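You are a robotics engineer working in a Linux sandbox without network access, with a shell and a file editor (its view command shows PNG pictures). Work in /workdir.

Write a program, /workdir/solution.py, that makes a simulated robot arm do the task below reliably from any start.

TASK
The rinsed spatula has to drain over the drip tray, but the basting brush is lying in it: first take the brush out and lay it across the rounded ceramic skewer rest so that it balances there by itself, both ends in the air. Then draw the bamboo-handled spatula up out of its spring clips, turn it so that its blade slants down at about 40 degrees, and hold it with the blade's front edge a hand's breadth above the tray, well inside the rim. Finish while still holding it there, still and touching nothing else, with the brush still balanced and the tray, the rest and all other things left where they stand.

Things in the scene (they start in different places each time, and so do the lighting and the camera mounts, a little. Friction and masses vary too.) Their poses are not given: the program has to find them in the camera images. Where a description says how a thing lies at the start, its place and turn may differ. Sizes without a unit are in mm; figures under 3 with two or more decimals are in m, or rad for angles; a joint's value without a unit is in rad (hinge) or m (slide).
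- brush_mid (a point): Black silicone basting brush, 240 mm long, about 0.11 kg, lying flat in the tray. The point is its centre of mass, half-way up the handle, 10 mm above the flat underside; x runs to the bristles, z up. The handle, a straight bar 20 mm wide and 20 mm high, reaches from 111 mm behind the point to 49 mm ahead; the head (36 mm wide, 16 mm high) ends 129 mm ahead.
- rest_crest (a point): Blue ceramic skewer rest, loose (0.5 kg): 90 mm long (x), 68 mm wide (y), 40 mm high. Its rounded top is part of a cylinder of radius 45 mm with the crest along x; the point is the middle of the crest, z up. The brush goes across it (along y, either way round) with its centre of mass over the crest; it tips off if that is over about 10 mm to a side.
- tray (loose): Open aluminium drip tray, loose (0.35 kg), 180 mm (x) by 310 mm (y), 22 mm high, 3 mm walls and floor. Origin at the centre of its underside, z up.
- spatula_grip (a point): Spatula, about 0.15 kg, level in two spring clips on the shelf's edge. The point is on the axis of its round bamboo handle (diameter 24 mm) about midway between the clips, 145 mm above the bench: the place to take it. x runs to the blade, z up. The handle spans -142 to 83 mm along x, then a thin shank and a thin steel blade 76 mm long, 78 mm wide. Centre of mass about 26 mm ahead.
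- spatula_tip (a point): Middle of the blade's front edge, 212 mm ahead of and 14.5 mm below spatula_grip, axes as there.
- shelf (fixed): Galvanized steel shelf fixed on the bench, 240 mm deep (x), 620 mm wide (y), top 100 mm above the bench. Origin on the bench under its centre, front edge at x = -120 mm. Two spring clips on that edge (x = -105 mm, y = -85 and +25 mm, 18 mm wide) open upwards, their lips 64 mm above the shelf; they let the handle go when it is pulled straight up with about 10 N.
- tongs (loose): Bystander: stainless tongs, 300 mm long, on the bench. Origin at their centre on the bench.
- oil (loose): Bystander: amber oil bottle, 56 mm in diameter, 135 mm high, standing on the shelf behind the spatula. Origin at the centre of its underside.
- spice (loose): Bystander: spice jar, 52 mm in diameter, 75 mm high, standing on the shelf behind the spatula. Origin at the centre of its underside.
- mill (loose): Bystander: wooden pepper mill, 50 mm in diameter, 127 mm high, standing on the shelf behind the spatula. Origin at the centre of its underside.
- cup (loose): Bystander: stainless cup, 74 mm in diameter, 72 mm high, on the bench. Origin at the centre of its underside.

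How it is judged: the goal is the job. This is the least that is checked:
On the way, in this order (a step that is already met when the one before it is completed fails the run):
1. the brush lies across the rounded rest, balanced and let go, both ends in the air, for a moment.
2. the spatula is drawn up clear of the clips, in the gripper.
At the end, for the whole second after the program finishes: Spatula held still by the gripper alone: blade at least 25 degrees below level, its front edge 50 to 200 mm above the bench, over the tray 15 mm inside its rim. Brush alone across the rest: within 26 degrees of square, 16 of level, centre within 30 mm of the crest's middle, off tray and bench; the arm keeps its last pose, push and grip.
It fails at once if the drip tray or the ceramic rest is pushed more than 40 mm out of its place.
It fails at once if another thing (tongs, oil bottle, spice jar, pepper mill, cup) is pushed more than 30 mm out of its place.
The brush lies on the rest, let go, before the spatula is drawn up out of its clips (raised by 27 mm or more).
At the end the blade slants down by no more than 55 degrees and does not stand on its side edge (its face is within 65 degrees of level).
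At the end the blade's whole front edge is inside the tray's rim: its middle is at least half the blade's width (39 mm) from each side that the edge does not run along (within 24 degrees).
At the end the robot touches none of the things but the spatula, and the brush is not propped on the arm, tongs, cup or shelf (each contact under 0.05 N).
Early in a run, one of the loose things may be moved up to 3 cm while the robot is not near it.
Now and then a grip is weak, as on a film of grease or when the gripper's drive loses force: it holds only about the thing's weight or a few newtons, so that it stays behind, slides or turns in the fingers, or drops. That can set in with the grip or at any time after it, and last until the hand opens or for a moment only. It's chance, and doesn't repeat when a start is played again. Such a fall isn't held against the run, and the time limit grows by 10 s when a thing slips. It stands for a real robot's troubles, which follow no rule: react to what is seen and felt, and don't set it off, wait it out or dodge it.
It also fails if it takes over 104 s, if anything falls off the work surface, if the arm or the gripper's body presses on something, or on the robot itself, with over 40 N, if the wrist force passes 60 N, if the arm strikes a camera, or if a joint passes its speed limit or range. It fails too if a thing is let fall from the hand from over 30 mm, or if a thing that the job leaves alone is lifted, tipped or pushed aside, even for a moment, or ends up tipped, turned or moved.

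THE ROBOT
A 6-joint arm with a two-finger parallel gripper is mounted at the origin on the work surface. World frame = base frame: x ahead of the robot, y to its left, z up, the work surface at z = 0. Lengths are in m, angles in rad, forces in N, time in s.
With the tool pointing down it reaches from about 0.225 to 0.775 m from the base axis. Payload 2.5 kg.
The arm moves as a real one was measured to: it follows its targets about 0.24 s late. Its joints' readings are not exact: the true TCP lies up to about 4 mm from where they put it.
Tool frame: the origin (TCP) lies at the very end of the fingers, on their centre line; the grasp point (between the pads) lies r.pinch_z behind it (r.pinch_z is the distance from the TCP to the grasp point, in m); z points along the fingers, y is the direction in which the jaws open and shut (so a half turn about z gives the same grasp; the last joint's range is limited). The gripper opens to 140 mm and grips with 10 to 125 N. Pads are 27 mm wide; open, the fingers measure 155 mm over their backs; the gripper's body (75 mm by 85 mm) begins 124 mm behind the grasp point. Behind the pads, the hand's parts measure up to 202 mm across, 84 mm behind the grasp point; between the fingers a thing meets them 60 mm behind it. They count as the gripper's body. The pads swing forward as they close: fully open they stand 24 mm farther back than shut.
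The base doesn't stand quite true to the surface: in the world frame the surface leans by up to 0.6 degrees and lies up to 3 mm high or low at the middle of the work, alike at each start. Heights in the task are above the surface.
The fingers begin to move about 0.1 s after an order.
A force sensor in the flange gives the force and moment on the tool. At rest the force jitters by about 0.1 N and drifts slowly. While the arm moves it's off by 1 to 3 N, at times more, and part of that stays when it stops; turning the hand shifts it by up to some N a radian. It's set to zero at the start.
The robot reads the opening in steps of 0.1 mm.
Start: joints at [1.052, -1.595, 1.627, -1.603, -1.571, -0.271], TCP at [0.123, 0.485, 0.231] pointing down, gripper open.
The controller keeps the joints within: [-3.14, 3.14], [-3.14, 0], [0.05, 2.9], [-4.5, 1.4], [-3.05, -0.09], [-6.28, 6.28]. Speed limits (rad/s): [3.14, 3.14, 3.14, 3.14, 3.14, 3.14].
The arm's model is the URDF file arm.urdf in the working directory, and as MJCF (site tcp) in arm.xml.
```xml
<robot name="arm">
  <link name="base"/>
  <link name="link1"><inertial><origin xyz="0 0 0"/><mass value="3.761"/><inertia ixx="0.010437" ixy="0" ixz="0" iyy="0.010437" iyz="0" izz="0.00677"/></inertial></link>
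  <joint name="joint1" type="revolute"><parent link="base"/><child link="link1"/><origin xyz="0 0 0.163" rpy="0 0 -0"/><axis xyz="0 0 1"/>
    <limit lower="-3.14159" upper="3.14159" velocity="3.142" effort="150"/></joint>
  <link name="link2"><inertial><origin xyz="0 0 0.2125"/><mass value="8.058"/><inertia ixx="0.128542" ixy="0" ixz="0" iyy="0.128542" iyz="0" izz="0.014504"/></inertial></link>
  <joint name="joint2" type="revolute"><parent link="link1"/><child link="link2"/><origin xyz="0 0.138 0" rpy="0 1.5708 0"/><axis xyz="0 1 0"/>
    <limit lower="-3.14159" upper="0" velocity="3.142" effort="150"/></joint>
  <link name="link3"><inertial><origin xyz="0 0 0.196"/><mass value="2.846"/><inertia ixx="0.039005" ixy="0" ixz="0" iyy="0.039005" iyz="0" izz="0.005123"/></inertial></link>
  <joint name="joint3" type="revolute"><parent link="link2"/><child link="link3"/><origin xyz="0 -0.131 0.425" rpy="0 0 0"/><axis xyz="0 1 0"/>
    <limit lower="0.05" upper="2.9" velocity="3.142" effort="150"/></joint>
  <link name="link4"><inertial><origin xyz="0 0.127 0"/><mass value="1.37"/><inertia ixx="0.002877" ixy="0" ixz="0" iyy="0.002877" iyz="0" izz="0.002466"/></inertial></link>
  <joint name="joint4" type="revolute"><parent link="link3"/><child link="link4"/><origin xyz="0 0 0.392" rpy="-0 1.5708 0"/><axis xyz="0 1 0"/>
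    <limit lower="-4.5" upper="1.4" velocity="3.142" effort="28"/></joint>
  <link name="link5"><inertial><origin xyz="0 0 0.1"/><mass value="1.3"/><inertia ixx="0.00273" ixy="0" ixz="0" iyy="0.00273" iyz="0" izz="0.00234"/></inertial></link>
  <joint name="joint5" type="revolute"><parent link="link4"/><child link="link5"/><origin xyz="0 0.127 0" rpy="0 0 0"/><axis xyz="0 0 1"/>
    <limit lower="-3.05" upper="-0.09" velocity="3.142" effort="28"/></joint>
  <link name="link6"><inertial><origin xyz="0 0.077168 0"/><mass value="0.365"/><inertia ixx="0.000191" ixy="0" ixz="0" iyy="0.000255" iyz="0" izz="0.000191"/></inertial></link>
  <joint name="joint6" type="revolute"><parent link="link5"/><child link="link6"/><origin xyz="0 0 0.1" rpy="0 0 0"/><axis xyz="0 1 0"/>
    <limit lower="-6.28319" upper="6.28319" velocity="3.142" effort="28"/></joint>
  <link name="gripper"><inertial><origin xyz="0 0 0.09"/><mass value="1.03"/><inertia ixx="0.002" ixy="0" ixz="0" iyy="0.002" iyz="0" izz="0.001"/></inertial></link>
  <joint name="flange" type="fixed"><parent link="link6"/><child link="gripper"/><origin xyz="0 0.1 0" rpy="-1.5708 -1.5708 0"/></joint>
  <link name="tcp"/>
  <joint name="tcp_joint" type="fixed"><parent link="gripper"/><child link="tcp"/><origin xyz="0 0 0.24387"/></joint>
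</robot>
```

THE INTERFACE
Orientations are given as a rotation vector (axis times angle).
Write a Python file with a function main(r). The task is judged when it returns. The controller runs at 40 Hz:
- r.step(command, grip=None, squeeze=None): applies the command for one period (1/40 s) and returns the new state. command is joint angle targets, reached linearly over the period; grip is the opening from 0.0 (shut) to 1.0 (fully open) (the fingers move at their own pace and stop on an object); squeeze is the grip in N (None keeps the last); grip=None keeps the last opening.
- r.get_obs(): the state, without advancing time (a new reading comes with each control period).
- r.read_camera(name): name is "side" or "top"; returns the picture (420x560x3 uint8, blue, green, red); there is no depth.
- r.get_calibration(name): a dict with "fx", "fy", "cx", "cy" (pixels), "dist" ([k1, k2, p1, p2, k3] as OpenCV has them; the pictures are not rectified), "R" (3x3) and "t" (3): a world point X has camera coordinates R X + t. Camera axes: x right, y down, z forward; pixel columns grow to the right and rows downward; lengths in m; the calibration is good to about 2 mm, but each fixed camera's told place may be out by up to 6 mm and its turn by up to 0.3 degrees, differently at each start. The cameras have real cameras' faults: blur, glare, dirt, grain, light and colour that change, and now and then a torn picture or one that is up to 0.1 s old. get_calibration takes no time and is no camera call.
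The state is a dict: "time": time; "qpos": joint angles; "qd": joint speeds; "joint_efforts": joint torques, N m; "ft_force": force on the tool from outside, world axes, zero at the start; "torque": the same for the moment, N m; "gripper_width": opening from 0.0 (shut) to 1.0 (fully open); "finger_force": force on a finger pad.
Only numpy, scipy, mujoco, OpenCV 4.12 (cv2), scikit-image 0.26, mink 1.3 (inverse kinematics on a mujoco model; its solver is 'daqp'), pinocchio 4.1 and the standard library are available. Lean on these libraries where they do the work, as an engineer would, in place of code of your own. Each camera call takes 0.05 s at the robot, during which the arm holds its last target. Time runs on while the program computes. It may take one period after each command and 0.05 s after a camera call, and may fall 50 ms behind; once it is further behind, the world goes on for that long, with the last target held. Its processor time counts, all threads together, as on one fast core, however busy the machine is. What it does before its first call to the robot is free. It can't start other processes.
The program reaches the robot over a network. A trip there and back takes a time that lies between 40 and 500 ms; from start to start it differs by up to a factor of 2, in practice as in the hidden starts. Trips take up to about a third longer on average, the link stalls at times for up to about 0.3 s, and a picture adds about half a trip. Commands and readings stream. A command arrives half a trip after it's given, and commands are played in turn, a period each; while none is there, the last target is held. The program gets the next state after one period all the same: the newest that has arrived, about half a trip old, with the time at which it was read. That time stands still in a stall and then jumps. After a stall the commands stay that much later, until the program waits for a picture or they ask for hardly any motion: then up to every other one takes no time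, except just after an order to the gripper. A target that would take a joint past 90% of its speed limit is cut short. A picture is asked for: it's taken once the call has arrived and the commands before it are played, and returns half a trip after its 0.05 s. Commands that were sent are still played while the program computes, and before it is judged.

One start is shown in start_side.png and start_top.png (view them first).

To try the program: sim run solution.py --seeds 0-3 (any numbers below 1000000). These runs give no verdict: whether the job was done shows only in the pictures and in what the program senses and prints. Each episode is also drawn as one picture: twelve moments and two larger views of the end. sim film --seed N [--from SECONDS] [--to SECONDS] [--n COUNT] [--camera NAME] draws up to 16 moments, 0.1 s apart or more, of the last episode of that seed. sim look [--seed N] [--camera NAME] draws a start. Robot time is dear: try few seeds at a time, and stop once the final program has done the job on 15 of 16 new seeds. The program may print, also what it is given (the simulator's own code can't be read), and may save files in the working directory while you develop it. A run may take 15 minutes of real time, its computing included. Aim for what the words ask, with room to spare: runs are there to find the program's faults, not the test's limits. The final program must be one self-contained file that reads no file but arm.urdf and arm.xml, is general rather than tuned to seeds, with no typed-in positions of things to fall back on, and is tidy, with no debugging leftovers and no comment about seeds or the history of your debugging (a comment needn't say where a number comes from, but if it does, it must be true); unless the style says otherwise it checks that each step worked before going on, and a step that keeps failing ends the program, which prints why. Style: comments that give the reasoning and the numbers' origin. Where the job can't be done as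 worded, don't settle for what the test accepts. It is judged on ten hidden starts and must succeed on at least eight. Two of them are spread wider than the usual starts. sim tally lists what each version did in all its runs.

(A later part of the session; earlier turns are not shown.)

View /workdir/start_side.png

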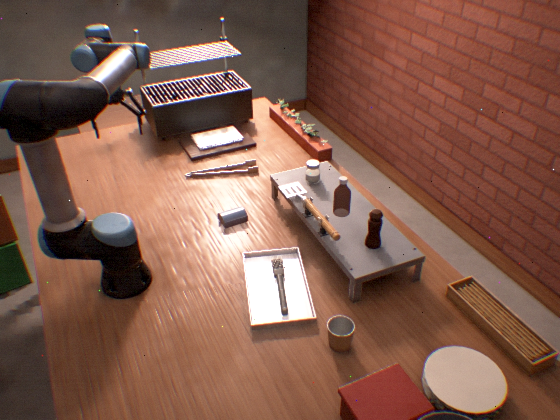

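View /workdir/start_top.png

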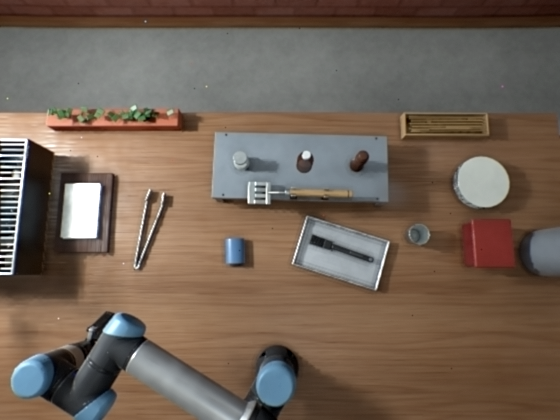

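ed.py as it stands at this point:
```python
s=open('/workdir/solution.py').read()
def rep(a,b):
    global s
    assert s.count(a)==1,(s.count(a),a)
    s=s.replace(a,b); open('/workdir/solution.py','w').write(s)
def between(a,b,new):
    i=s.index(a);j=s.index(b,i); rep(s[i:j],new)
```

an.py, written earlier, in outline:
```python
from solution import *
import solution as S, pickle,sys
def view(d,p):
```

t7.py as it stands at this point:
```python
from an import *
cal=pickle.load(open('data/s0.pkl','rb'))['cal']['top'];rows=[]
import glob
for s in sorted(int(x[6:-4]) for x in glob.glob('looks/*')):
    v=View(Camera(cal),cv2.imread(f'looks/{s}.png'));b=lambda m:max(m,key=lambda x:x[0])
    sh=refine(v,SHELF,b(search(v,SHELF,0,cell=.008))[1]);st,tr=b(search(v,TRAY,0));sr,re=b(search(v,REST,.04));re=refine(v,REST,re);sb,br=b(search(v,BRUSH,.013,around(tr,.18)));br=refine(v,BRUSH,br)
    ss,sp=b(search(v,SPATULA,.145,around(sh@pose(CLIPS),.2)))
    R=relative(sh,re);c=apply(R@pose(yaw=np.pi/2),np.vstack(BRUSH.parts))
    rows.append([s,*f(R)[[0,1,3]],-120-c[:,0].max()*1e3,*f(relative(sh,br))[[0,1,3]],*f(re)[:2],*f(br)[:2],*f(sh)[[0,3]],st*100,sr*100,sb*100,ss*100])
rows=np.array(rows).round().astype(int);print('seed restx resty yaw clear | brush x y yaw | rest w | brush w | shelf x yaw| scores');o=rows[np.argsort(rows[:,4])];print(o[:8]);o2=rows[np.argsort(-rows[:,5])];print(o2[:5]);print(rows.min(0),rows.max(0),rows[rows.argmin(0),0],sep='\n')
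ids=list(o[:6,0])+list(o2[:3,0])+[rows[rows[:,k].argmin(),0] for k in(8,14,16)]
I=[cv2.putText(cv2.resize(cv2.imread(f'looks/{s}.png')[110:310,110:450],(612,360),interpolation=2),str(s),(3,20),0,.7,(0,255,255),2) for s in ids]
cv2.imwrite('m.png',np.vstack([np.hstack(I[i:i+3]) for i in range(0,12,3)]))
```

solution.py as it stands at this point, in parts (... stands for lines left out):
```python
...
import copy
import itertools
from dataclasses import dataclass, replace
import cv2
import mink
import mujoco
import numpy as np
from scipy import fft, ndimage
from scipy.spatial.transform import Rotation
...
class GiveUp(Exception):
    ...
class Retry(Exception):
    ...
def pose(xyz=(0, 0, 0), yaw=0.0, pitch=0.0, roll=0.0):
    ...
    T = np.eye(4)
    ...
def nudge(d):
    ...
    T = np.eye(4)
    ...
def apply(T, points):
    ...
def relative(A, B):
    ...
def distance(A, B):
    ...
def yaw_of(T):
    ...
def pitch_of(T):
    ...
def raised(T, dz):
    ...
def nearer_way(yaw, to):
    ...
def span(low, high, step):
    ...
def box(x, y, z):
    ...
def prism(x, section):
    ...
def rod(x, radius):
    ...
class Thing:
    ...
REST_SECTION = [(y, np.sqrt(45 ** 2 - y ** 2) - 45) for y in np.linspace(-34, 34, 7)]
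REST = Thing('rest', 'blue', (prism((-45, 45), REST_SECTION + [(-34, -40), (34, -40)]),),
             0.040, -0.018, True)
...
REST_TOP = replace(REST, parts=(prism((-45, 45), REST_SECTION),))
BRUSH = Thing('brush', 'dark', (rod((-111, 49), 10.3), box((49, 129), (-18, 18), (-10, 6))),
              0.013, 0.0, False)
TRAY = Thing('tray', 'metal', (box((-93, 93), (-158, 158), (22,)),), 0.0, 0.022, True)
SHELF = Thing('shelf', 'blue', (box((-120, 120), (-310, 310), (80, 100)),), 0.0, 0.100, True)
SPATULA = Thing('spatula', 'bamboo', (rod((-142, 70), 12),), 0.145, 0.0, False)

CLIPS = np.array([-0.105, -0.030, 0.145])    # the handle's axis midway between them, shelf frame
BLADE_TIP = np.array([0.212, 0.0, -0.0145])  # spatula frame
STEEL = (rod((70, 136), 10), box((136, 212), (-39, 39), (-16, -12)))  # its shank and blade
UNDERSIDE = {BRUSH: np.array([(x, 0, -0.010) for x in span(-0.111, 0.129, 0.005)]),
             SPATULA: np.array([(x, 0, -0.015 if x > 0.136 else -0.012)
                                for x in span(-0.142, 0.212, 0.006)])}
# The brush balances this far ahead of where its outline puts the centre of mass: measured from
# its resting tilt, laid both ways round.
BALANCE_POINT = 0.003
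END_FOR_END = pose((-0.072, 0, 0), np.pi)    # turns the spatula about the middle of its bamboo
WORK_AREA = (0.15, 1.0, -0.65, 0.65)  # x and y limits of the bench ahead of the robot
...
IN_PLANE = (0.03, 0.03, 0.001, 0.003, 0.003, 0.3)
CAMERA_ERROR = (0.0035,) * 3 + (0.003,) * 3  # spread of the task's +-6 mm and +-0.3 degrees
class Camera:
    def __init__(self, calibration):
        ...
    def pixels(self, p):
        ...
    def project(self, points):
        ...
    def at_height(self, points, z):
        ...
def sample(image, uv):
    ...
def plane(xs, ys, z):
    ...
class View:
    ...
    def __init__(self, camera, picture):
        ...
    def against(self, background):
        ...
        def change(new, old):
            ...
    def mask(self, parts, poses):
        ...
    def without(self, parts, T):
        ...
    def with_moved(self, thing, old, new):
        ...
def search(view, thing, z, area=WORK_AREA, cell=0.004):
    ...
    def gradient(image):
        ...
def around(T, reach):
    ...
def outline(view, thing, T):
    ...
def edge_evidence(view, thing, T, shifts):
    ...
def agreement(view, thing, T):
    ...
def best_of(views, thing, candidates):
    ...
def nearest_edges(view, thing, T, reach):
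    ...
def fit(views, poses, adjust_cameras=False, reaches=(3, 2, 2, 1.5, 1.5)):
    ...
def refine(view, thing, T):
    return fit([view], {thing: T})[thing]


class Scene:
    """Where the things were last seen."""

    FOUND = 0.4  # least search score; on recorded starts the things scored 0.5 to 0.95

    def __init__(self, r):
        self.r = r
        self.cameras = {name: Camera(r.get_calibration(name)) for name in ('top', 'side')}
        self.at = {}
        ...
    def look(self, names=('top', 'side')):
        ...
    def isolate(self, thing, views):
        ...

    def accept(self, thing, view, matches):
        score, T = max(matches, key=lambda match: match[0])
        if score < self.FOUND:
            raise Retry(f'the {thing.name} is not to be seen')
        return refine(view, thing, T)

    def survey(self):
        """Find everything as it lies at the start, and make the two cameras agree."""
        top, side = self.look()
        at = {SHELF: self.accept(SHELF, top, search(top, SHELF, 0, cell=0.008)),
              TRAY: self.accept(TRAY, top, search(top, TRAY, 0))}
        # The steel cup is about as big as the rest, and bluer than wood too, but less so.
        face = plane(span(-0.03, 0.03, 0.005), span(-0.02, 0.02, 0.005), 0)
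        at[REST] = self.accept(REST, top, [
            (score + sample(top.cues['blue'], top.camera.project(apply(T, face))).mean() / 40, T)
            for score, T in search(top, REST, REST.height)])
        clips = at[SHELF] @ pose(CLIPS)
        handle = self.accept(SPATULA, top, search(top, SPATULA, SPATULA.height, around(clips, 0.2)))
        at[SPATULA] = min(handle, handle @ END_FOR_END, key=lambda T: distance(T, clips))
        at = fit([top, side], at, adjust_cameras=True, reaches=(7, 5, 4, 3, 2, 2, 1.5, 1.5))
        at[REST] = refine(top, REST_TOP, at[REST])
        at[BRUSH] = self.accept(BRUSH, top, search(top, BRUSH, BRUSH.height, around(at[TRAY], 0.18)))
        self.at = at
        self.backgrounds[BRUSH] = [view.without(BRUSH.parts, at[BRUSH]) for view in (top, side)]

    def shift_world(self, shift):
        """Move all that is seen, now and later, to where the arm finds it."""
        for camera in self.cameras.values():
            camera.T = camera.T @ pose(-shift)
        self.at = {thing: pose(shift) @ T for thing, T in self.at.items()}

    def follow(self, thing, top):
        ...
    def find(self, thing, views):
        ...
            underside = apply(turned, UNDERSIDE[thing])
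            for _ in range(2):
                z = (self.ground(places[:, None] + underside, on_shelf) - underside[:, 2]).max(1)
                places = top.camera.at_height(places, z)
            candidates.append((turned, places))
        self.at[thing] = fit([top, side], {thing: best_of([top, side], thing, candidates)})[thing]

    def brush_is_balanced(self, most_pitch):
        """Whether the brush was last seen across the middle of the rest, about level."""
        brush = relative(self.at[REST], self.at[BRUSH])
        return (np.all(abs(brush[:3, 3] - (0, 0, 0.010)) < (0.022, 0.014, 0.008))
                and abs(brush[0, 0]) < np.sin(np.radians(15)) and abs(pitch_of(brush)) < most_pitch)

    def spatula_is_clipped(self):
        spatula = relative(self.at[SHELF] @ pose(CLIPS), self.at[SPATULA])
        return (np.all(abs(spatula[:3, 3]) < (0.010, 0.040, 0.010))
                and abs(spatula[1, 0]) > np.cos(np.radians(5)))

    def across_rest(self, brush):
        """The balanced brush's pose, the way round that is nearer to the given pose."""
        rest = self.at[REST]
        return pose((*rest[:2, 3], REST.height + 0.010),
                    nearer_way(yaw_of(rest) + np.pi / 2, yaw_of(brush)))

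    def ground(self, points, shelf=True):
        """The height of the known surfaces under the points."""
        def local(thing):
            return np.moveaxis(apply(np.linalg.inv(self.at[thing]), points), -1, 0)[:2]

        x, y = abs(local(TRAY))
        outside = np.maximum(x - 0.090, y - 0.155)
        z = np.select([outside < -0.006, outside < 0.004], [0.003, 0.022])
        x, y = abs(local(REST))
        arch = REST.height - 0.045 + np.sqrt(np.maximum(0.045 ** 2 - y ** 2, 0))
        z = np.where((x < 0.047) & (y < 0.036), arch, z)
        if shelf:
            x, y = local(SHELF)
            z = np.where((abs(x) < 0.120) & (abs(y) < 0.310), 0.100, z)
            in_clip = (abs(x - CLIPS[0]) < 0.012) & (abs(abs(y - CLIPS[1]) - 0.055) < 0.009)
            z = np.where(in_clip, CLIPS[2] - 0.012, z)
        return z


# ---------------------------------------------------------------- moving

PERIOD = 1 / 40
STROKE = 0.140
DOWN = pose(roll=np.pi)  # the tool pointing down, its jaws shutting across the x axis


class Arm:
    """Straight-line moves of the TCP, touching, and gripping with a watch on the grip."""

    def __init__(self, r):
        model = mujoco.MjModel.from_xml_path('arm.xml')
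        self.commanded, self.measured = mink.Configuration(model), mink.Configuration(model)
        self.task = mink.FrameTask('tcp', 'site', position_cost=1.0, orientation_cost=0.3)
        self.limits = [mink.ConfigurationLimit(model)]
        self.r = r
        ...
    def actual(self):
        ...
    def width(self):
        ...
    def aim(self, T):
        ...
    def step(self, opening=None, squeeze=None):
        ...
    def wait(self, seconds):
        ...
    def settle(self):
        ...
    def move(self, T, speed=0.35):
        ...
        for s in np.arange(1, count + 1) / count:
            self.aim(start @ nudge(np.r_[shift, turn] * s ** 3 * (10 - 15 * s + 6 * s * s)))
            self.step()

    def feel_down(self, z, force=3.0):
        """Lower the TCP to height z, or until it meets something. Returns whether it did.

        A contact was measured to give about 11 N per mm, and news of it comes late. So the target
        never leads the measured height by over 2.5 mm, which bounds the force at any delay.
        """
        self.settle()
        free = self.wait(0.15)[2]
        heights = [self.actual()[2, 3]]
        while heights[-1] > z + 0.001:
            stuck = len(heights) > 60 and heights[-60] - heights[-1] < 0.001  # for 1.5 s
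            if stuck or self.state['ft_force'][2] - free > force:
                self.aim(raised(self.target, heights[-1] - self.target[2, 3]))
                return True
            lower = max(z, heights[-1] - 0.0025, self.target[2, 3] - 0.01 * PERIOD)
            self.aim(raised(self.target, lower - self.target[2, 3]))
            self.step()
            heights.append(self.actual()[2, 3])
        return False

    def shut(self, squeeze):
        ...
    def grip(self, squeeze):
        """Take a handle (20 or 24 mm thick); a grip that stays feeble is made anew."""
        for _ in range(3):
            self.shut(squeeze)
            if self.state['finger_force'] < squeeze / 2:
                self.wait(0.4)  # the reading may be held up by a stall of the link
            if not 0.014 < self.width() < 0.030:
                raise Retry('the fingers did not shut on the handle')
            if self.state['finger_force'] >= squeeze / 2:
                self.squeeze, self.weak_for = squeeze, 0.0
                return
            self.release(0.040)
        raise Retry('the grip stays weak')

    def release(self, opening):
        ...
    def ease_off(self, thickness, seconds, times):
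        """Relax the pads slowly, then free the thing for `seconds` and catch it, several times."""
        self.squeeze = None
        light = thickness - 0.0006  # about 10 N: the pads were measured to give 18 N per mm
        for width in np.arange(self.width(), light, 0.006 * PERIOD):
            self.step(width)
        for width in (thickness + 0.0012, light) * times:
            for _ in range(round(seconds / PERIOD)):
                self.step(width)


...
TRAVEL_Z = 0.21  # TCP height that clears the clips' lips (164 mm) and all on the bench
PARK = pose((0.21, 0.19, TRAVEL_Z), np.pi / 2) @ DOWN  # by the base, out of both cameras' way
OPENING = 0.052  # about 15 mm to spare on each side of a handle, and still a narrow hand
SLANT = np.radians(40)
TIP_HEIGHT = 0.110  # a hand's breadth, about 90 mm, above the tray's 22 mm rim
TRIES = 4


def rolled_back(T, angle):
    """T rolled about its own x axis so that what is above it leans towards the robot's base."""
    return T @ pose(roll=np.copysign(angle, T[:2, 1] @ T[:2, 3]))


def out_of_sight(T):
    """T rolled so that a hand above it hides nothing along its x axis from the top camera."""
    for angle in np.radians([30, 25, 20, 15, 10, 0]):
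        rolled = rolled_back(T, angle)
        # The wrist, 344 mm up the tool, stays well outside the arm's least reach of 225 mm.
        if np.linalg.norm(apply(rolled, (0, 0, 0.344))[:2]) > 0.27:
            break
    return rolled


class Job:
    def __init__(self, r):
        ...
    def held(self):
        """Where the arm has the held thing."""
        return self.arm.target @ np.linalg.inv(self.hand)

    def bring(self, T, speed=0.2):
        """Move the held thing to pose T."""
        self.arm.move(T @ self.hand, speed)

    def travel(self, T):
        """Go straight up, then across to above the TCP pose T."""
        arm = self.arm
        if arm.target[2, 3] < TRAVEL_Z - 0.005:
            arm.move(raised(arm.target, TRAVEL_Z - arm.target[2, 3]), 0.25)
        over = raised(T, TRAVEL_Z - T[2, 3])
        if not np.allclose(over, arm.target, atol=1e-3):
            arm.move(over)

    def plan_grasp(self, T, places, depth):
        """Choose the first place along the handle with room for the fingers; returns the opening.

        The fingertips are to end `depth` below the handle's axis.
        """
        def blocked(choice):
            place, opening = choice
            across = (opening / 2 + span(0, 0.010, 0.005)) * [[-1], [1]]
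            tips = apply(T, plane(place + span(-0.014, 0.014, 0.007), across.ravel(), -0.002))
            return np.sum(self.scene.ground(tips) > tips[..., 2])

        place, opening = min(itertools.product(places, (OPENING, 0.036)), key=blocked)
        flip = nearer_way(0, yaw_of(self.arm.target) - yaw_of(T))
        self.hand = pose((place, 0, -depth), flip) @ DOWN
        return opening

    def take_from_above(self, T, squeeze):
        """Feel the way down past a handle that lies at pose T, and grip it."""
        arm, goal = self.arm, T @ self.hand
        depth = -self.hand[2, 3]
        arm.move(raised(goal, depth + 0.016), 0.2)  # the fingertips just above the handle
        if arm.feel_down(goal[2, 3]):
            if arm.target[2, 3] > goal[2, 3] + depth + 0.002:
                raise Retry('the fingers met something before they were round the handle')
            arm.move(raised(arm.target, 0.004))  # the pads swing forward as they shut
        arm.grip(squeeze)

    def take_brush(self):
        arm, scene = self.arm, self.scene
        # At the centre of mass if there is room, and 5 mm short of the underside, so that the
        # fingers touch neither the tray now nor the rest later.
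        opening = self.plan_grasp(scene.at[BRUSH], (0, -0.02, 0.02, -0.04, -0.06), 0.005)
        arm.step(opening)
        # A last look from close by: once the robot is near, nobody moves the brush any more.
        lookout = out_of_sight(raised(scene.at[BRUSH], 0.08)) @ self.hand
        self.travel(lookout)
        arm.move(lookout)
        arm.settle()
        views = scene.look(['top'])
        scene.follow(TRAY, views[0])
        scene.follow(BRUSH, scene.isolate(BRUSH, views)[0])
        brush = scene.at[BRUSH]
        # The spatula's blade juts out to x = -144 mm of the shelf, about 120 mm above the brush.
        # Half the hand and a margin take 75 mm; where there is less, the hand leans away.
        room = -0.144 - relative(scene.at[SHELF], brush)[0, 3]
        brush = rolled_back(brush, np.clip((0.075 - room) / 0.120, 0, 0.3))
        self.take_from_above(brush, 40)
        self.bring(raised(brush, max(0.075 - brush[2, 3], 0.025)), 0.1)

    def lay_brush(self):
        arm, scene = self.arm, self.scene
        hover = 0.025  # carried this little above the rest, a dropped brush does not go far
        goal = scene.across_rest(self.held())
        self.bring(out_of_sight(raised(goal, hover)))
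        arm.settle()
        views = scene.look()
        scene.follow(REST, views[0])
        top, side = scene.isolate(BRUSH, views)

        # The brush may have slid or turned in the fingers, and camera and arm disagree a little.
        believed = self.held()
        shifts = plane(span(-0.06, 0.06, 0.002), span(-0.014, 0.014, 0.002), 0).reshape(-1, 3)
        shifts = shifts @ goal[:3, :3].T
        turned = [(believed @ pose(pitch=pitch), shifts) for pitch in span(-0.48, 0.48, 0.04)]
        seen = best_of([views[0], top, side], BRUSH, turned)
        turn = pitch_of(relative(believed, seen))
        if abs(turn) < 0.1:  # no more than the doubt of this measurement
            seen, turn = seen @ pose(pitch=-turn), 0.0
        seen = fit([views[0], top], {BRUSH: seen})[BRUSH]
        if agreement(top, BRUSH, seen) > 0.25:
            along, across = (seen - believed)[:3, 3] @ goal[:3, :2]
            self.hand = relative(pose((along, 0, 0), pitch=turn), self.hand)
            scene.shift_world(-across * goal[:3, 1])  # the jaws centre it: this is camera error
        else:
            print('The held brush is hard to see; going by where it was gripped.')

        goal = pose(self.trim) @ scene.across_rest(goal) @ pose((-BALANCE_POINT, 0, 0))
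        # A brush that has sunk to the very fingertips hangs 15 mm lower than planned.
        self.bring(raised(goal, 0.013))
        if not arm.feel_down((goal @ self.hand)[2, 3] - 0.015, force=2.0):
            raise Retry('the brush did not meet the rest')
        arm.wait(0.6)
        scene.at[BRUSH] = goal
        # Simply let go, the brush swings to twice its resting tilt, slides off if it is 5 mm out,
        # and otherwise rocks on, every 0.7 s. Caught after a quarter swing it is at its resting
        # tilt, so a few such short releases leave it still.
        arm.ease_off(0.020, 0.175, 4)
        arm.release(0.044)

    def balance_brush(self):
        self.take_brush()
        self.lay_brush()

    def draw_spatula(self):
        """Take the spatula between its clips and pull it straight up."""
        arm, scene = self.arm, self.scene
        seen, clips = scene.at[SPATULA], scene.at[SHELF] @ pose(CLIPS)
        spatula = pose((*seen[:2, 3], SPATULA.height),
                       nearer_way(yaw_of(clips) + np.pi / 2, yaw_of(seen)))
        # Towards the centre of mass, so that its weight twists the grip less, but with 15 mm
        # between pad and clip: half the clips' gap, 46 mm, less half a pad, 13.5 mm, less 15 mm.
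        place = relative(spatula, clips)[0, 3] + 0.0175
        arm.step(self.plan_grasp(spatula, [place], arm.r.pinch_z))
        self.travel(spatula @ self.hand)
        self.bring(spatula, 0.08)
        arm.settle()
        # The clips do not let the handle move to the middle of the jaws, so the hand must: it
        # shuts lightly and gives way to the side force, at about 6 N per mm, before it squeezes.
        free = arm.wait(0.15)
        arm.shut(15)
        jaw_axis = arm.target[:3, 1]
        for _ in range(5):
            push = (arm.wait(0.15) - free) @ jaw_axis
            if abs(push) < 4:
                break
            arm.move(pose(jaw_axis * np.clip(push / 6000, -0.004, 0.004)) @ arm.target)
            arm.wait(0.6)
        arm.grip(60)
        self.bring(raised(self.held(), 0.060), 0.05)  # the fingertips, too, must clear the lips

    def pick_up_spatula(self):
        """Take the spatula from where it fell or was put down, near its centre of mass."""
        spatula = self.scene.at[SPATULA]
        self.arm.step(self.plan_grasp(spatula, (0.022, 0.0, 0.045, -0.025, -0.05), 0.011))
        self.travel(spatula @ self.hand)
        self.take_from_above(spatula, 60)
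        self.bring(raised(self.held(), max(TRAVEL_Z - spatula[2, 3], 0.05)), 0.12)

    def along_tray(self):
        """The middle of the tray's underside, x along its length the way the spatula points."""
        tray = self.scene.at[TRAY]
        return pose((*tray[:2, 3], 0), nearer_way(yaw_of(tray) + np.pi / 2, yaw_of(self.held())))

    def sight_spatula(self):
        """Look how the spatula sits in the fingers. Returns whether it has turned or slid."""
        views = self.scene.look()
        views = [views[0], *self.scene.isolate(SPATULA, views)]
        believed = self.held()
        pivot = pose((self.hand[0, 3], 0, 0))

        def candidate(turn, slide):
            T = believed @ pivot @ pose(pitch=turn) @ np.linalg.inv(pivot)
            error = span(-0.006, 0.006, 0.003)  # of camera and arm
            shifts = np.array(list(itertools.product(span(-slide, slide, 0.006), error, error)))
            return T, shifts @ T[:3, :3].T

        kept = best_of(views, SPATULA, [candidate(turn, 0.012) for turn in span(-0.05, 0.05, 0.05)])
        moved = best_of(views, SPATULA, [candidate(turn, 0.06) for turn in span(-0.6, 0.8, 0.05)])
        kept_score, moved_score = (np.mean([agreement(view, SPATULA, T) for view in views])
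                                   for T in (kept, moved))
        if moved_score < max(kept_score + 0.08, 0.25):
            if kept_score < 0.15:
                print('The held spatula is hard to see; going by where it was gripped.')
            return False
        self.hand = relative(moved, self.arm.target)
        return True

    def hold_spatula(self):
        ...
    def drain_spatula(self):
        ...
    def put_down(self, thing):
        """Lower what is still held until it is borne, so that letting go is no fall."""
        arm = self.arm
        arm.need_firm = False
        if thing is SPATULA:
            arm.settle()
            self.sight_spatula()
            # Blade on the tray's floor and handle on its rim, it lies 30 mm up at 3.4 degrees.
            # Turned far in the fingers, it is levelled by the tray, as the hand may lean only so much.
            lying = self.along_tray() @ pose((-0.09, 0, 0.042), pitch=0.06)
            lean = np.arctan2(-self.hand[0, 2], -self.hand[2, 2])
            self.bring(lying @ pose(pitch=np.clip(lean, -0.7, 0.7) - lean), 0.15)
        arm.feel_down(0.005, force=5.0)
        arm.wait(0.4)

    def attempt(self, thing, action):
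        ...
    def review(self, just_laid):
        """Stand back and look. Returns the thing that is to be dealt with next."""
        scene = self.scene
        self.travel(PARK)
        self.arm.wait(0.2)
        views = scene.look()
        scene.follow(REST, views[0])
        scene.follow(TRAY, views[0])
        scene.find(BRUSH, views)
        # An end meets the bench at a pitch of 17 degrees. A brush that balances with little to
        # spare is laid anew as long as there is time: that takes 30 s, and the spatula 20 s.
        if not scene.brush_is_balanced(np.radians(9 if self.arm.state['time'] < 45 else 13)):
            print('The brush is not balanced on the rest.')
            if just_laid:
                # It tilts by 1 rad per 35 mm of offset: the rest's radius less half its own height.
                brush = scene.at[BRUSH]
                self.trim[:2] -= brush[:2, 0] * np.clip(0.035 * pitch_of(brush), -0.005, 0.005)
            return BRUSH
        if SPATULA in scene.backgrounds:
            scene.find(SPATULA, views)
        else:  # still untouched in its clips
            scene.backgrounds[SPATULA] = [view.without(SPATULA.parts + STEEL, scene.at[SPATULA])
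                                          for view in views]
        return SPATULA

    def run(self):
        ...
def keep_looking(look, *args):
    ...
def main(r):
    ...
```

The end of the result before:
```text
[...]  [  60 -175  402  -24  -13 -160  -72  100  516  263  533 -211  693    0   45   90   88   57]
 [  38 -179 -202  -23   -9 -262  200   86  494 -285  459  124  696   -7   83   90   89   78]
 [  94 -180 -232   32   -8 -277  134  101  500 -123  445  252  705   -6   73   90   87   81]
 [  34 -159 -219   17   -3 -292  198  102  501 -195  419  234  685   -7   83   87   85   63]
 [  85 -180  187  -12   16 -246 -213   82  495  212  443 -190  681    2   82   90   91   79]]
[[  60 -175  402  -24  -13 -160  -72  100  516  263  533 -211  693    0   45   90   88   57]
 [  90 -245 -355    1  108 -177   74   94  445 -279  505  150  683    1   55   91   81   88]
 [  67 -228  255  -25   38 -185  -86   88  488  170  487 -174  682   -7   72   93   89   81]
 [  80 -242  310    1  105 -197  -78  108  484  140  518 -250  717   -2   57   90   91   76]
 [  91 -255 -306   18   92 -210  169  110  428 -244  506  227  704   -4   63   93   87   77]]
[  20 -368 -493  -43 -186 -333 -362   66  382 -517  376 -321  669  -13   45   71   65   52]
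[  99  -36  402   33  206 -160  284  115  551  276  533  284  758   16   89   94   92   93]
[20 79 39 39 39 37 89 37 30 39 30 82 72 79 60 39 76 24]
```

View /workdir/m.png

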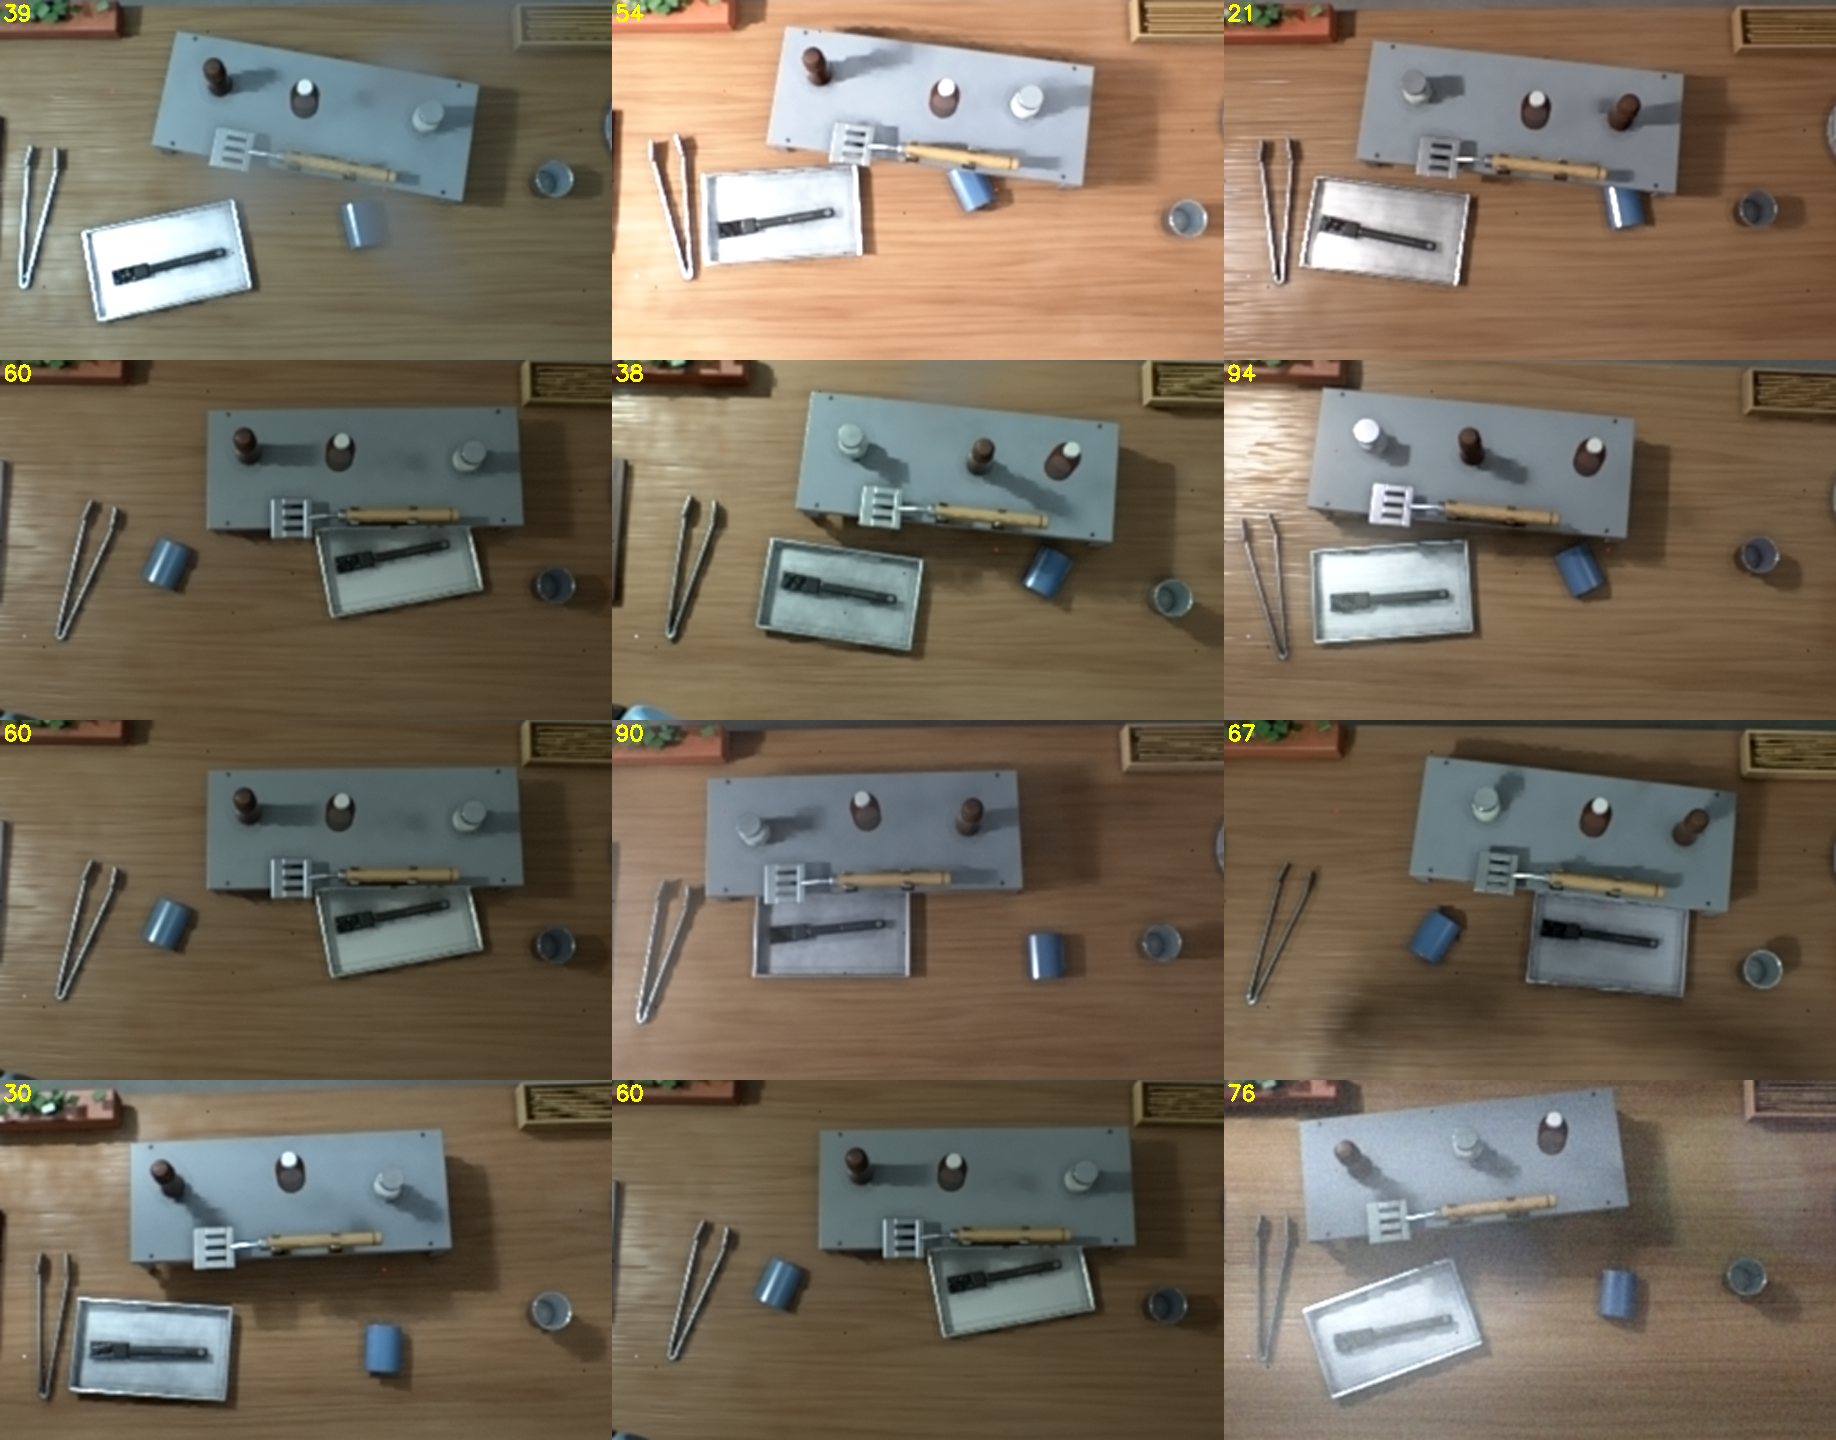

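```bash
cd /workdir; python3 - <<'E'
from ed import *
rep("FOUND = 0.4  # least search score; on recorded starts the things scored 0.5 to 0.95","FOUND = 0.3  # least search score; things scored from 0.45 (half hidden) to 0.95 in trials")
between("    def survey(self):","    def shift_world",'''    def spot_things(self, top):
        """The things' poses at the start, from the top view alone."""
        at = {SHELF: self.accept(SHELF, top, search(top, SHELF, 0, cell=0.008))}
        # Dazzled or half under the shelf, the tray looks no likelier than other bright oblongs,
        # but it is the one with the brush in it.
        brushes = sorted(search(top, BRUSH, BRUSH.height), key=lambda match: -match[0])
        trays = []
        for _ in range(3):
            if brushes:
                brush_score, brush = brushes[0]
                trays += [((score + brush_score) / 2 * (distance(T, brush) < 0.09), T)
                          for score, T in search(top, TRAY, 0, around(brush, 0.24))]
                brushes = [match for match in brushes if distance(match[1], brush) > 0.1]
        at[TRAY] = self.accept(TRAY, top, trays)
        # The steel cup is about as big as the rest, and bluer than wood too, but less so.
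        face = plane(span(-0.03, 0.03, 0.005), span(-0.02, 0.02, 0.005), 0)
        at[REST] = self.accept(REST, top, [
            (score + sample(top.cues['blue'], top.camera.project(apply(T, face))).mean() / 25, T)
            for score, T in search(top, REST, REST.height)])
        clips = at[SHELF] @ pose(CLIPS)
        along_clips = [(clips @ pose(yaw=yaw), np.outer(span(-0.02, 0.02, 0.002), clips[:3, 1]))
                       for yaw in (np.pi / 2, -np.pi / 2)]
        handle = best_of([top], SPATULA, along_clips)
        at[SPATULA] = self.accept(SPATULA, top, [(agreement(top, SPATULA, handle), handle)])
        return at

    def survey(self):
        """Find everything as it lies at the start, and make the two cameras agree."""
        top, side = self.look()
        at = fit([top, side], self.spot_things(top), adjust_cameras=True,
                 reaches=(7, 5, 4, 3, 2, 2, 1.5, 1.5))
        at[REST] = refine(top, REST_TOP, at[REST])
        at[BRUSH] = self.accept(BRUSH, top, search(top, BRUSH, BRUSH.height, around(at[TRAY], 0.18)))
        self.at = at
        self.backgrounds[BRUSH] = [view.without(BRUSH.parts, at[BRUSH]) for view in (top, side)]

''')
between("    def across_rest","    def ground",'''    def clearance(self, points):
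        """The least distance from the points to the shelf and all that juts out with it."""
        solids = [(self.at[SHELF], solid) for solid in SHELF_SOLIDS]
        if self.spatula_is_clipped():
            solids += [(self.at[SPATULA], part) for part in SPATULA.parts + STEEL]
        gaps = []
        for T, corners in solids:
            local = apply(np.linalg.inv(T), points)
            gaps.append(np.maximum(corners.min(0) - local, local - corners.max(0)).max(1).min())
        return min(gaps)

    def stood_off(self, thing, T, room=0.105):
        """T drawn back until there is `room` to the shelf's edge, and 50 mm at the thing's ends.

        The usual room is half the hand (70 mm), the blade's overhang (24 mm) and a margin.
        """
        local = relative(self.at[SHELF], T)
        excess = 0.120 + max(local[0, 3] + room, apply(local, UNDERSIDE[thing])[:, 0].max() + 0.05)
        return pose(-max(excess, 0) * self.at[SHELF][:3, 0]) @ T

''')
rep("UNDERSIDE = {","""# The plate, the front legs and the clips. Their thicknesses are read off the pictures.
SHELF_SOLIDS = (*SHELF.parts, *(box((-120, -88), (y - 16, y + 16), (0, 80)) for y in (-294, 294)),
                *(box((-127, -83), (y - 9, y + 9), (100, 164)) for y in (-85, 25)))
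UNDERSIDE = {""")
rep("\n\nclass Arm:",'''

def hand_points(opening):
    """Points on the hand's outer edges in the tool frame, after the task's sizes and pictures."""
    back = span(0, 0.20, 0.005)
    pad = opening / 2
    half_width = np.interp(back, (0, 0.065, 0.080, 0.170, 0.200),
                           (pad + 0.008, pad + 0.014, pad + 0.031, 0.064 + 0.1 * opening, 0.055))
    half_depth = np.interp(back, (0.065, 0.170), (0.014, 0.020))
    return np.vstack([np.c_[x * half_depth, y * half_width, -back]
                      for x in (-1, 0, 1) for y in (-1, 1)])


class Arm:''')
rep("by over 2.5 mm","by over 2 mm");rep("heights[-1] - 0.0025","heights[-1] - 0.002")
rep("give about 11 N per mm","give 11 to 15 N per mm")
rep('''        for width in np.arange(self.width(), light, 0.006 * PERIOD):
            self.step(width)
        for width in (thickness + 0.0012, light) * times:
            for _ in range(round(seconds / PERIOD)):
                self.step(width)''','''        free = max(thickness + 0.0012, self.width() + 0.0026)
        for width in np.arange(self.width(), light, 0.006 * PERIOD):
            self.step(width)
        for width in (free, light) * times:
            for _ in range(round(seconds / PERIOD)):
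                self.step(width, 10)''')
rep("if not 0.014 < self.width() < 0.030","if not 0.014 < self.width() < 0.029")
rep("TRIES = 4\n","""LEANS = np.radians(span(0, 27, 3))  # of the hand, away from the shelf
CLEARANCE = 0.010  # to the shelf: about what camera and arm may be out by
TRIES = 4
""")
between("def out_of_sight","class Job",'''def out_of_sight(T, standing_back=0.0):
    """T rolled so that a hand above it hides nothing along its x axis from the top camera."""
    for angle in np.radians(span(0, 30, 5))[::-1]:
        rolled = rolled_back(T, angle) @ pose((0, 0, standing_back))
        # The wrist, 344 mm up the tool, stays well outside the arm's least reach of 225 mm.
        if np.linalg.norm(apply(rolled, (0, 0, 0.344))[:2]) > 0.27:
            break
    return rolled


def withdrawn(T, z):
    """The TCP pose T moved along the fingers to height z."""
    return T @ pose((0, 0, (z - T[2, 3]) / T[2, 2]))


''')
between("    def travel(self","    def balance_brush",'''    def travel(self, T):
        """Draw the fingers straight out, go up, and then across to above the TCP pose T."""
        arm = self.arm
        if arm.target[2, 3] < TRAVEL_Z - 0.005:
            out = withdrawn(arm.target, min(arm.target[2, 3] + 0.1, TRAVEL_Z))
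            arm.move(out, 0.25)
            if out[2, 3] < TRAVEL_Z - 0.005:
                arm.move(raised(out, TRAVEL_Z - out[2, 3]))
        over = raised(T, max(TRAVEL_Z - T[2, 3], 0))
        if not np.allclose(over, arm.target, atol=1e-3):
            arm.move(over)

    def grasp_at(self, T, place, depth, lean=0.0):
        """The TCP pose at `place` along a handle, the fingertips `depth` beyond its axis."""
        flip = nearer_way(0, yaw_of(self.arm.target) - yaw_of(T))
        return rolled_back(T, lean) @ pose((place, 0, -depth), flip) @ DOWN

    def plan_grasp(self, T, places, depth):
        """The TCP pose and opening that leave room for the fingers, and for the hand above them."""
        def cost(choice):
            place, opening, lean = choice
            across = (opening / 2 + span(0, 0.010, 0.005)) * [[-1], [1]]
            tips = apply(T, plane(place + span(-0.014, 0.014, 0.007), across.ravel(), -0.002))
            blocked = np.any(self.scene.ground(tips, T[2, 3] > 0.1) > tips[..., 2])
            body = apply(self.grasp_at(T, place, depth, lean), hand_points(opening))
            lack = max(CLEARANCE - self.scene.clearance(body[body[:, 2] > T[2, 3]]), 0)
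            # In mm of missing clearance: 10 degrees of lean weigh as 1, a narrower hand about 1.
            return (20 * blocked + 1000 * lack + 6 * lean + 100 * (OPENING - opening)
                    + 50 * abs(place - places[0]))

        place, opening, lean = min(itertools.product(places, (OPENING, 0.040), LEANS), key=cost)
        return self.grasp_at(T, place, depth, lean), opening

    def take(self, T, places, depth, squeeze):
        """Feel the way down past a handle that lies at pose T, and grip it."""
        arm = self.arm
        goal, opening = self.plan_grasp(T, places, depth)
        self.hand = relative(T, goal)
        arm.step(opening)
        if distance(arm.target, goal) > 0.15:
            self.travel(withdrawn(goal, goal[2, 3] + 0.12))
        droop = abs(goal[2, 1]) * opening / 2  # of the lower finger of a leaning hand
        arm.move(raised(goal, depth + droop + 0.016), 0.15)  # just above the handle
        if arm.feel_down(goal[2, 3]):
            if arm.target[2, 3] > goal[2, 3] + depth + 0.003:
                raise Retry('the fingers met something before they were round the handle')
            arm.move(raised(arm.target, max(0.004 - droop / 2, 0.001)))  # the pads swing forward
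        arm.grip(squeeze)

    def take_brush(self):
        arm, scene = self.arm, self.scene
        # A last look from close by: once the robot is near, nobody moves the brush any more.
        lookout = self.grasp_at(out_of_sight(scene.at[BRUSH], 0.08), 0, 0)
        arm.step(OPENING)
        self.travel(lookout)
        arm.move(lookout)
        arm.settle()
        views = scene.look(['top'])
        scene.follow(TRAY, views[0])
        scene.follow(BRUSH, scene.isolate(BRUSH, views)[0])
        # At the centre of mass if there is room, and 5 mm short of the underside, so that the
        # fingers touch neither the tray now nor the rest later.
        self.take(scene.at[BRUSH], (0, -0.02, 0.02, -0.04, -0.06), 0.005, 30)
        # The square handle turns to lie flat between the pads, however the hand leans.
        self.hand = pose((self.hand[0, 3], 0, -0.005), yaw_of(self.hand)) @ DOWN
        self.bring(raised(self.held(), max(0.048 - self.held()[2, 3], 0.010)), 0.1)  # over the rim

    def plan_laying(self, headings):
        """The brush's pose on the rest, and the hand's lean.

        Square, central and upright if the shelf allows; if not, with as little of each as will do.
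        """
        rest = self.scene.at[REST]
        body = apply(self.hand, hand_points(0.030))
        length = span(-0.111, 0.129, 0.01)
        sides = np.vstack([np.c_[length, side * np.where(length > 0.045, 0.018, 0.010), 0 * length]
                           for side in (-1, 1)])
        points = np.vstack([body, sides])
        now = yaw_of(self.held())

        def effort(choice):
            heading, shift, skew, lean = choice
            return 6 * lean + 80 * abs(shift) + 8 * abs(skew) + 3 * (np.cos(heading - now) < 0)

        best, best_cost = None, np.inf
        shifts, skews = span(-0.016, 0.016, 0.008), span(-0.2, 0.2, 0.1)
        for choice in sorted(itertools.product(headings, shifts, skews, LEANS), key=effort):
            if effort(choice) >= best_cost:
                break
            heading, shift, skew, lean = choice
            T = pose((*apply(rest, (shift, 0, 0))[:2], REST.height + 0.010), heading + skew)
            lack = max(CLEARANCE - self.scene.clearance(apply(rolled_back(T, lean), points)), 0)
            if effort(choice) + 1000 * lack < best_cost:
                best, best_cost = (T, lean), effort(choice) + 1000 * lack
        return best

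    def sight_brush(self):
        """Measure the held brush and the rest in the same picture."""
        scene = self.scene
        self.arm.settle()
        views = scene.look()
        scene.follow(REST, views[0])
        top, side = scene.isolate(BRUSH, views)
        # The brush may have slid or turned in the fingers, and camera and arm disagree a little.
        believed = self.held()
        axes = pose(yaw=yaw_of(believed))[:3, :3]
        shifts = plane(span(-0.06, 0.06, 0.002), span(-0.014, 0.014, 0.002), 0).reshape(-1, 3)
        seen = best_of([views[0], top, side], BRUSH,
                       [(believed @ pose(pitch=pitch), shifts @ axes.T)
                        for pitch in span(-0.48, 0.48, 0.04)])
        turn = pitch_of(relative(believed, seen))
        if abs(turn) < 0.1:  # no more than the doubt of this measurement
            seen, turn = seen @ pose(pitch=-turn), 0.0
        seen = fit([views[0], top], {BRUSH: seen})[BRUSH]
        if max(agreement(view, BRUSH, seen) for view in (views[0], top)) < 0.25:
            print('The held brush is hard to see; going by where it was gripped.')
            return
        along, across = (seen - believed)[:3, 3] @ axes[:, :2]
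        self.hand = relative(pose((along, 0, 0), pitch=turn), self.hand)
        scene.shift_world(-across * axes[:, 1])  # the jaws centre it, so this is the camera's error

    def lay_brush(self):
        arm, scene = self.arm, self.scene
        square = yaw_of(scene.at[REST]) + np.pi / 2
        goal, _ = self.plan_laying([square, square + np.pi])
        # It is carried only 25 mm above the rest, so that a drop does not take it far. To swing
        # round, it needs its longer end's 129 mm of room, and a margin.
        start = raised(self.held(), max(goal[2, 3] + 0.025 - self.held()[2, 3], 0))
        room = 0.105 if start[:3, 0] @ goal[:3, 0] > 0.5 else 0.15
        self.bring(scene.stood_off(BRUSH, start, room), 0.15)
        self.bring(out_of_sight(scene.stood_off(BRUSH, raised(goal, 0.025), room)))
        self.sight_brush()

        square = nearer_way(yaw_of(scene.at[REST]) + np.pi / 2, yaw_of(goal))
        goal, lean = self.plan_laying([square])
        scene.at[BRUSH] = goal
        goal = pose(self.trim) @ rolled_back(goal, lean) @ pose((-BALANCE_POINT, 0, 0))
        # A brush that has sunk to the very fingertips hangs 15 mm lower than planned. Under the
        # shelf's edge there is less headroom, and it has to come in low, from the front.
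        above = raised(goal, 0.015)
        if scene.clearance(apply(above, np.vstack(BRUSH.parts))) < CLEARANCE:
            above = raised(goal, 0.008)
            self.bring(scene.stood_off(BRUSH, above))
        self.bring(above, 0.1)
        if not arm.feel_down((goal @ self.hand)[2, 3] - 0.015, force=2.0):
            raise Retry('the brush did not meet the rest')
        arm.move(raised(arm.target, 0.008 * np.sin(lean)))  # a leaning hand opens downwards
        arm.wait(0.3)
        # Simply let go, the brush swings to twice its resting tilt, slides off if it is 5 mm out,
        # and otherwise rocks on, every 0.7 s. Caught after a quarter swing it is at its resting
        # tilt, so a few such short releases leave it still.
        thickness = 0.020 * (np.cos(lean) + np.sin(lean))  # lying flat, between leaning pads
        arm.ease_off(thickness, 0.175, 4)
        arm.release(0.032)

''')
rep('''        arm.step(self.plan_grasp(spatula, [place], arm.r.pinch_z))
''','''        self.hand = relative(spatula, self.grasp_at(spatula, place, arm.r.pinch_z))
        arm.step(OPENING)
''')
between("        self.arm.step(self.plan_grasp(spatula, (0.022","    def along_tray",'''        self.take(spatula, (0.022, 0.0, 0.045, -0.025, -0.05), 0.011, 60)
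        lifted = raised(self.held(), 0.030)
        self.bring(lifted, 0.1)
        if spatula[2, 3] < 0.1:  # it may lie partly under the shelf's edge
            self.bring(self.scene.stood_off(SPATULA, lifted))
        self.bring(raised(self.held(), max(TRAVEL_Z - lifted[2, 3], 0.02)), 0.15)

''')
between("    def along_tray","    def sight_spatula",'''    def along_tray(self):
        """The middle of the tray's underside, x along its length the way the spatula points."""
        tray = self.scene.at[TRAY]
        # A tray may reach under the shelf: keep half the blade and 45 mm from the edge. Moved by
        # at most 22 mm, the blade's corners are still 26 mm inside the rim.
        near = relative(self.scene.at[SHELF], tray)
        away = -np.sign(near[0, 0]) * np.clip(near[0, 3] + 0.120 + 0.039 + 0.045, 0, 0.022)
        return pose((*apply(tray, (away, 0, 0))[:2], 0),
                    nearer_way(yaw_of(tray) + np.pi / 2, yaw_of(self.held())))

''')
rep("            lean = np.arctan2(","            lying = self.scene.stood_off(SPATULA, lying, 0.085)\n            lean = np.arctan2(")
rep("(0.022, 0.014, 0.008)","(0.025, 0.014, 0.008)");rep("np.sin(np.radians(15))","np.sin(np.radians(20))")
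rep('''        scene.find(BRUSH, views)
''','''        if just_laid or not scene.brush_has_stayed(views):
            scene.find(BRUSH, views)
''')
rep("    def brush_is_balanced",'''    def brush_has_stayed(self, views):
        """Whether the brush, once found balanced, still shows in that very place."""
        return SPATULA in self.backgrounds and max(
            agreement(view, BRUSH, self.at[BRUSH]) for view in self.isolate(BRUSH, views)) > 0.5

    def brush_is_balanced''')
between("            scene.backgrounds[SPATULA] = [","        return SPATULA",'''            for thing, seen in ((SPATULA, views), (BRUSH, scene.backgrounds[BRUSH])):
                scene.backgrounds[thing] = [view.without(SPATULA.parts + STEEL, scene.at[SPATULA])
                                            for view in seen]
''')
t=open('rec.py').read()
t=t.replace("        return p\n","        s.save()\n        return p\n    def save(s): _pk.dump(dict(log=s.log,pics=s.pics,cal={n:s.r.get_calibration(n) for n in('top','side')},at={k.name:v for k,v in s.job.scene.at.items()}),open(_OUT,'wb'))\n")
open('rec.py','w').write(t)
E
cat > t8.py <<'E'
from an import *
import glob,types
cal=pickle.load(open('data/s0.pkl','rb'))['cal'];rows=[]
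for s in range(20,100):
    sc=Scene(types.SimpleNamespace(get_calibration=lambda n:cal[n]));v=View(sc.cameras['top'],cv2.imread(f'looks/{s}.png'))
    try: at=sc.spot_things(v)
    except Retry as e: print(s,e);continue
    face = plane(span(-0.03, 0.03, 0.005), span(-0.02, 0.02, 0.005), 0)
    m=[(score + sample(v.cues['blue'], v.camera.project(apply(T, face))).mean() / 25, T) for score, T in search(v, REST, REST.height)]
    mg=max(x[0] for x in m)-max([0]+[x[0] for x in m if distance(x[1],at[REST])>.05])
    rows.append([s,*f(at[REST])[[0,1,3]],*f(at[TRAY])[[0,1,3]],*f(relative(at[SHELF],at[SPATULA]))[[0,1,3]],100*agreement(v,SPATULA,at[SPATULA]),100*agreement(v,TRAY,at[TRAY]),100*mg])
rows=np.array(rows).round().astype(int);print(rows.min(0),rows.max(0),rows[rows.argmin(0),0],np.sort(rows[:,-3:],0)[:6].T,sep='\n')
E
python3 t8.py; python3 -c "
import pickle
L=pickle.load(open('data/r15.pkl','rb'))['log'];print([(round(l['time'],1),round(l['gripper_width']*140,1)) for l in L if 11<l['time']<16][::8])"
```

```text
[  20  185 -286  -97  385 -325  -16 -108  -39  -89   42   52    0]
[ 99 549 552  27 536 293  20 -99  -9  91  90  93 172]
[20 98 93 98 30 37 37 32 89 44 24 60 98]
[[42 47 47 48 49 50]
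 [52 59 60 61 64 64]
 [ 0  2  2 11 19 30]]
[(11.1, 52.0), (11.3, 52.0), (11.5, 52.0), (11.7, 52.0), (11.9, 52.0), (12.1, 48.7), (12.3, 41.7), (12.5, 32.7), (12.7, 24.7), (12.9, 19.3), (13.1, 18.6), (13.3, 18.6), (13.5, 18.6), (13.7, 18.6), (13.9, 18.6), (14.1, 18.6), (14.3, 18.6), (14.5, 18.6), (14.7, 18.6), (14.9, 18.6), (15.1, 18.6), (15.3, 18.5), (15.5, 18.5), (15.7, 18.5), (15.9, 18.5)]
```

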